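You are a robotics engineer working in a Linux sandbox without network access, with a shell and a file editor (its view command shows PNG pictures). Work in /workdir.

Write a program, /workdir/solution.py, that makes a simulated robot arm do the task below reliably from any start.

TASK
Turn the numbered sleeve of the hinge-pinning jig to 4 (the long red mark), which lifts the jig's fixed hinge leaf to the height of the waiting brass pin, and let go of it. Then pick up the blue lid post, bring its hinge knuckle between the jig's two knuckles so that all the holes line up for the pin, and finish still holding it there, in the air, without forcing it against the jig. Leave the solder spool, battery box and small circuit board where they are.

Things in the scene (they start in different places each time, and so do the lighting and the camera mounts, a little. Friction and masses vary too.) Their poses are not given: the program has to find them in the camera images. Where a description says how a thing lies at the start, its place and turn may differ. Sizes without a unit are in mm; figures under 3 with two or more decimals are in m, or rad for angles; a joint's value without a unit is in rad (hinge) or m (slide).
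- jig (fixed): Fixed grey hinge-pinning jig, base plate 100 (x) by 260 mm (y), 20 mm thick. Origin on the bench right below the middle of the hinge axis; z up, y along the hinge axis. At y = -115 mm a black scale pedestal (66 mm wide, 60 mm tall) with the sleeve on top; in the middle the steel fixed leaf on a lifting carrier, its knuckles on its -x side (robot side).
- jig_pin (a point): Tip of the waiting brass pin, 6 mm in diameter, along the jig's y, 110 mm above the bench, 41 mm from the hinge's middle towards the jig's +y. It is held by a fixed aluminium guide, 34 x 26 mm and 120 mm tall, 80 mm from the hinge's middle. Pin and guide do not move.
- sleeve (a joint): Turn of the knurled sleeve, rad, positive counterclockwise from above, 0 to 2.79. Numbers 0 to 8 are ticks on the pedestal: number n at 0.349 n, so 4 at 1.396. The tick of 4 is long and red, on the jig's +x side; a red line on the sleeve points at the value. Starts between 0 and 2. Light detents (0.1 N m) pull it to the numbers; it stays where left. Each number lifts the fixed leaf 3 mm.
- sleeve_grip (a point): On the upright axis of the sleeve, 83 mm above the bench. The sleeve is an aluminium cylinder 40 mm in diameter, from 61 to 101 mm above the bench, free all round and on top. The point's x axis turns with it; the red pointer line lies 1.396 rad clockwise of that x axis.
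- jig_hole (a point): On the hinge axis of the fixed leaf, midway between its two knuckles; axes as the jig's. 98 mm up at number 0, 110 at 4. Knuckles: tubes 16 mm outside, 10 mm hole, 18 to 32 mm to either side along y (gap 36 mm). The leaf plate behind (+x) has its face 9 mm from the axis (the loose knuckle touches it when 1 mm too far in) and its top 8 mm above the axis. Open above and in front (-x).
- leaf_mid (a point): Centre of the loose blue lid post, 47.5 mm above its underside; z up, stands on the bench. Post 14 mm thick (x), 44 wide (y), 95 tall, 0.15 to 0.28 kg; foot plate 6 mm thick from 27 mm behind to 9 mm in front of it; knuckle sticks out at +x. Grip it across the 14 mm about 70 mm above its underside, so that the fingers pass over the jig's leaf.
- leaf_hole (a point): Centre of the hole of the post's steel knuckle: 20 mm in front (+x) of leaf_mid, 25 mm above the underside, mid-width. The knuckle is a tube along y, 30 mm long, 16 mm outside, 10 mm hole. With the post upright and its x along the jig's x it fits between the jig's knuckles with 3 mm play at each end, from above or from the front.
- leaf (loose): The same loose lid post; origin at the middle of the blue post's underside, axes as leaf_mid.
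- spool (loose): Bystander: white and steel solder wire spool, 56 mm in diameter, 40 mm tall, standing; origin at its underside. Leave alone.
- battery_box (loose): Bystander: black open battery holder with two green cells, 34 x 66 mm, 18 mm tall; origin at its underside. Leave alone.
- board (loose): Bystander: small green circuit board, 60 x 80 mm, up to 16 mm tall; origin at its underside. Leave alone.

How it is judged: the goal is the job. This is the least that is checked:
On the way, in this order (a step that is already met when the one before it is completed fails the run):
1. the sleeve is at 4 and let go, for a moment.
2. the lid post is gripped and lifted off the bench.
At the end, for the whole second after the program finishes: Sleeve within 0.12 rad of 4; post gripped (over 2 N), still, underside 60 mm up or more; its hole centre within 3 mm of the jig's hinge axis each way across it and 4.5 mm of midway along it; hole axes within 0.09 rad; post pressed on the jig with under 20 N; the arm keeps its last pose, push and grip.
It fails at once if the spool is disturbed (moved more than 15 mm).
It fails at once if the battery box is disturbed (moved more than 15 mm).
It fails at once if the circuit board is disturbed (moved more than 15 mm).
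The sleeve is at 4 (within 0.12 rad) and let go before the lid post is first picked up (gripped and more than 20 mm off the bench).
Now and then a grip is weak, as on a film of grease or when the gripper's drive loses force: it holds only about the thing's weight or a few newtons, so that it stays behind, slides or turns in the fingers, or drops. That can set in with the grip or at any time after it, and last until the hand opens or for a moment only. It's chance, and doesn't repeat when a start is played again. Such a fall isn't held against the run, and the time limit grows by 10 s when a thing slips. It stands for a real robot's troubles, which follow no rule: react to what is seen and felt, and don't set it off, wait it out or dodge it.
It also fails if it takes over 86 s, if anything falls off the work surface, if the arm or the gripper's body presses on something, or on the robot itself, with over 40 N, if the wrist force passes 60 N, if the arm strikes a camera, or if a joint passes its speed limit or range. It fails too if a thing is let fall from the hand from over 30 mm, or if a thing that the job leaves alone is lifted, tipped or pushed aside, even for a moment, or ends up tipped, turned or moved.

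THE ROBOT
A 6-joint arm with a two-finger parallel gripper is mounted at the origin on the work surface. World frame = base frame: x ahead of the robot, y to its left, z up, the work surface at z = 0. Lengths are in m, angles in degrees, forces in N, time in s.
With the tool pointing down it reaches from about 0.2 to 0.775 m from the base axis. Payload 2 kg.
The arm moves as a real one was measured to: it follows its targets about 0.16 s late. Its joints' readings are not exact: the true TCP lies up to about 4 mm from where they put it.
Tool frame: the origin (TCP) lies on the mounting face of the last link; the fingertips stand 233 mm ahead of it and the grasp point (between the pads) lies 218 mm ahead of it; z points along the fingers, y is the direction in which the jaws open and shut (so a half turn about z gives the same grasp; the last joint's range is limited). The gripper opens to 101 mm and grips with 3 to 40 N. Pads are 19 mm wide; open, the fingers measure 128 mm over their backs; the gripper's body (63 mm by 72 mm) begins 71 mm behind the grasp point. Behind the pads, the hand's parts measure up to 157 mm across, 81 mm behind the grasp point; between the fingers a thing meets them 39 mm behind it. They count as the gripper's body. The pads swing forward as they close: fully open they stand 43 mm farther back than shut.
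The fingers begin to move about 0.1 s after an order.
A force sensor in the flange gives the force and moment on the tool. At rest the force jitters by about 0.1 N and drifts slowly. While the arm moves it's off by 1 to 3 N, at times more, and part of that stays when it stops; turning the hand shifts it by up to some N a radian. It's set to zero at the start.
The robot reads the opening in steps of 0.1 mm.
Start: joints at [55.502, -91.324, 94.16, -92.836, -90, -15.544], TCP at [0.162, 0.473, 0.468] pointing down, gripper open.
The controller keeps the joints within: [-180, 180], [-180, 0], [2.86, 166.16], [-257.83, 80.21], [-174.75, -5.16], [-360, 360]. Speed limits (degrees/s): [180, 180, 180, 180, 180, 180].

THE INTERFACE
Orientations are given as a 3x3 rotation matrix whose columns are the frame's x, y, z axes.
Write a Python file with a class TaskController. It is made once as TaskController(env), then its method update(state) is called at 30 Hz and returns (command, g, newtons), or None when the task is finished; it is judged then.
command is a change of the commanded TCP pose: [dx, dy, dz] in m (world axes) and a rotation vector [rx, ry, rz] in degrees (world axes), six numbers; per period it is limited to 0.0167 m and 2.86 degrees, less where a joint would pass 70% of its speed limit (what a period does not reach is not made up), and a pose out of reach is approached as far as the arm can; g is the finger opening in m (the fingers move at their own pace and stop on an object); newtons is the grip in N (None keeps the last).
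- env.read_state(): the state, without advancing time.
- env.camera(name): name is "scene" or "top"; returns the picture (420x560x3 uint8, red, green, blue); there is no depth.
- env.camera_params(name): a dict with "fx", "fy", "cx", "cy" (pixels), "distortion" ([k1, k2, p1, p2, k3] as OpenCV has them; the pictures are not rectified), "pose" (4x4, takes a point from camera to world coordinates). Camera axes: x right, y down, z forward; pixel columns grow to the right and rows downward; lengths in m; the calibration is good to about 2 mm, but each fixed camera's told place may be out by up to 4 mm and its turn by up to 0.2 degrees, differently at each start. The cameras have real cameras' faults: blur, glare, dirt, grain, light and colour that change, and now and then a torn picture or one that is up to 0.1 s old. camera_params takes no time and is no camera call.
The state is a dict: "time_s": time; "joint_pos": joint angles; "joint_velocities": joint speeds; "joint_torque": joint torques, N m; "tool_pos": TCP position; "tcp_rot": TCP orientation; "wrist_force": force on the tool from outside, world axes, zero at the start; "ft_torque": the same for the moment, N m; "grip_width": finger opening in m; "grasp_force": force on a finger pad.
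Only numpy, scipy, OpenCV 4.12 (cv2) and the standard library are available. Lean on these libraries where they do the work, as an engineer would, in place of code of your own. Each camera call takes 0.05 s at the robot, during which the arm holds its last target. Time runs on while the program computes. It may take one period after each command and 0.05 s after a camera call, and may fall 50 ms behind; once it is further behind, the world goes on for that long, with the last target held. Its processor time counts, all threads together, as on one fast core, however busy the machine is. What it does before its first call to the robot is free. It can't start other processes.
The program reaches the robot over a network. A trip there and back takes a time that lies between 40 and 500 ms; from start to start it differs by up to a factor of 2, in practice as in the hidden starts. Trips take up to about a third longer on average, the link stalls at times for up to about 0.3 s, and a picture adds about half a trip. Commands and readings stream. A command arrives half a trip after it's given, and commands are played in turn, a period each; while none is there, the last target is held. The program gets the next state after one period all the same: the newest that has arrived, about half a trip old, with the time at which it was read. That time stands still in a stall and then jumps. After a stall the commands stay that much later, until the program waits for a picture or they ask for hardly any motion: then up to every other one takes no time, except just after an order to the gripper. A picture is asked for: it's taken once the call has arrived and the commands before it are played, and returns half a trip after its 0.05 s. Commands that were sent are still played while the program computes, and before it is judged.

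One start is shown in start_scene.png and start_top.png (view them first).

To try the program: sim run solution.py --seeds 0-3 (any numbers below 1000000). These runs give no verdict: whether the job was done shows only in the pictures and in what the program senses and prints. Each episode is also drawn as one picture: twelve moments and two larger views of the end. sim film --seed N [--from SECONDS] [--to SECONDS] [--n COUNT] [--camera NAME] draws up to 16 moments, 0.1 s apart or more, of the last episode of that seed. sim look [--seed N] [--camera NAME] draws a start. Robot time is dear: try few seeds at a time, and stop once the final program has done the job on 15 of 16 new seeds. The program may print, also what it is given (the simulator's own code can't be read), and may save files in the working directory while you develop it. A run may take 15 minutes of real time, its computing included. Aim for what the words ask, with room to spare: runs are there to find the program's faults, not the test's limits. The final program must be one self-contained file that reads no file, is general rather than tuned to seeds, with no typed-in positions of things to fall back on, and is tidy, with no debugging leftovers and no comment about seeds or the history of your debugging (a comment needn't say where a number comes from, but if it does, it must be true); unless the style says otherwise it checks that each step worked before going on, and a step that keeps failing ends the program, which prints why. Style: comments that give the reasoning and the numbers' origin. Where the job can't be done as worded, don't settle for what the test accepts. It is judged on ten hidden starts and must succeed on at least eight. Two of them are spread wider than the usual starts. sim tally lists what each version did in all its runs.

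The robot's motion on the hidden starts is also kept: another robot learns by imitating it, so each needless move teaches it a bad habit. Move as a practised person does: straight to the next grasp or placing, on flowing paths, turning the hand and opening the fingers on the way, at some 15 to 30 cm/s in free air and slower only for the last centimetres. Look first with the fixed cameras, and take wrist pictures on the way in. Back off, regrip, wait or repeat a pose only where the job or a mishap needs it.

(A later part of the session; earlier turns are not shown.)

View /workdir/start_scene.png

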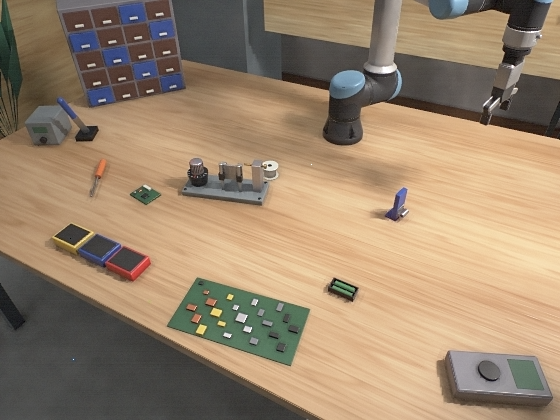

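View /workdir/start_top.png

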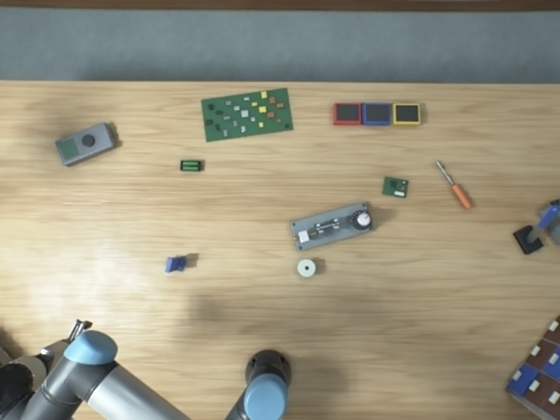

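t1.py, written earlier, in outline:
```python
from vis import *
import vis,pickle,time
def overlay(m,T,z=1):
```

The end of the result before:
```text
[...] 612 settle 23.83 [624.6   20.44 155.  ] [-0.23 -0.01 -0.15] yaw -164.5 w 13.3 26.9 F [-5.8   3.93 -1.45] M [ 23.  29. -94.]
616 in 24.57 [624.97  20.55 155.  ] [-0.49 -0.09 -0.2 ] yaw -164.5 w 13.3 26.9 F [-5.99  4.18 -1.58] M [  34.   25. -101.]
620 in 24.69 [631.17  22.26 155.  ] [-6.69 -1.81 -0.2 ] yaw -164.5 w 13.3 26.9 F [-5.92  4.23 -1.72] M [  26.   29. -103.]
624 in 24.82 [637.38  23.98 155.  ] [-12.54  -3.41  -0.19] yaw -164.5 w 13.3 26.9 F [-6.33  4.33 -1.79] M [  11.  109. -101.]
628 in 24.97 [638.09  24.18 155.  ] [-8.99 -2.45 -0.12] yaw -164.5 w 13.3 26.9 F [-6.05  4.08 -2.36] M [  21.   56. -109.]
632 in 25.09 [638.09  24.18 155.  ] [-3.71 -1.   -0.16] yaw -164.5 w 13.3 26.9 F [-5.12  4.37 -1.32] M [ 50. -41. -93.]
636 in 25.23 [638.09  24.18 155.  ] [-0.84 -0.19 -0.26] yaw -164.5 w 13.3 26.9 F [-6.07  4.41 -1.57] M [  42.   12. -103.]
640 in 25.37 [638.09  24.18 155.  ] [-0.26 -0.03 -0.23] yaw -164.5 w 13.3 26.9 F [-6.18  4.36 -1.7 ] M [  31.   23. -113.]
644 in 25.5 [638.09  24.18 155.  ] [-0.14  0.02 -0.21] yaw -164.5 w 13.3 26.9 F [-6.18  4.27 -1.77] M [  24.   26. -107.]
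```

View /workdir/pics/film_9_1.png

```bash
cd /workdir; cat > l2.py <<'E'
from t1 import *
L,pics,cp=pickle.load(open('data/e1.pkl','rb'))
ims=[cv2.resize(p[1]['scene'][160:270,185:315,::-1],None,fx=4.5,fy=4.5,interpolation=cv2.INTER_CUBIC) for p in pics[1:]]
ims[3]=cv2.resize(pics[4][1]['scene'][160:270,305:435,::-1],None,fx=4.5,fy=4.5,interpolation=cv2.INTER_CUBIC)
ims+=[pics[i][1]['top'][...,::-1] for i in(2,3,6)]
cv2.imwrite('pics/o.png',tile(ims,3,495,585))
E
python3 l2.py
```

View /workdir/pics/o.png

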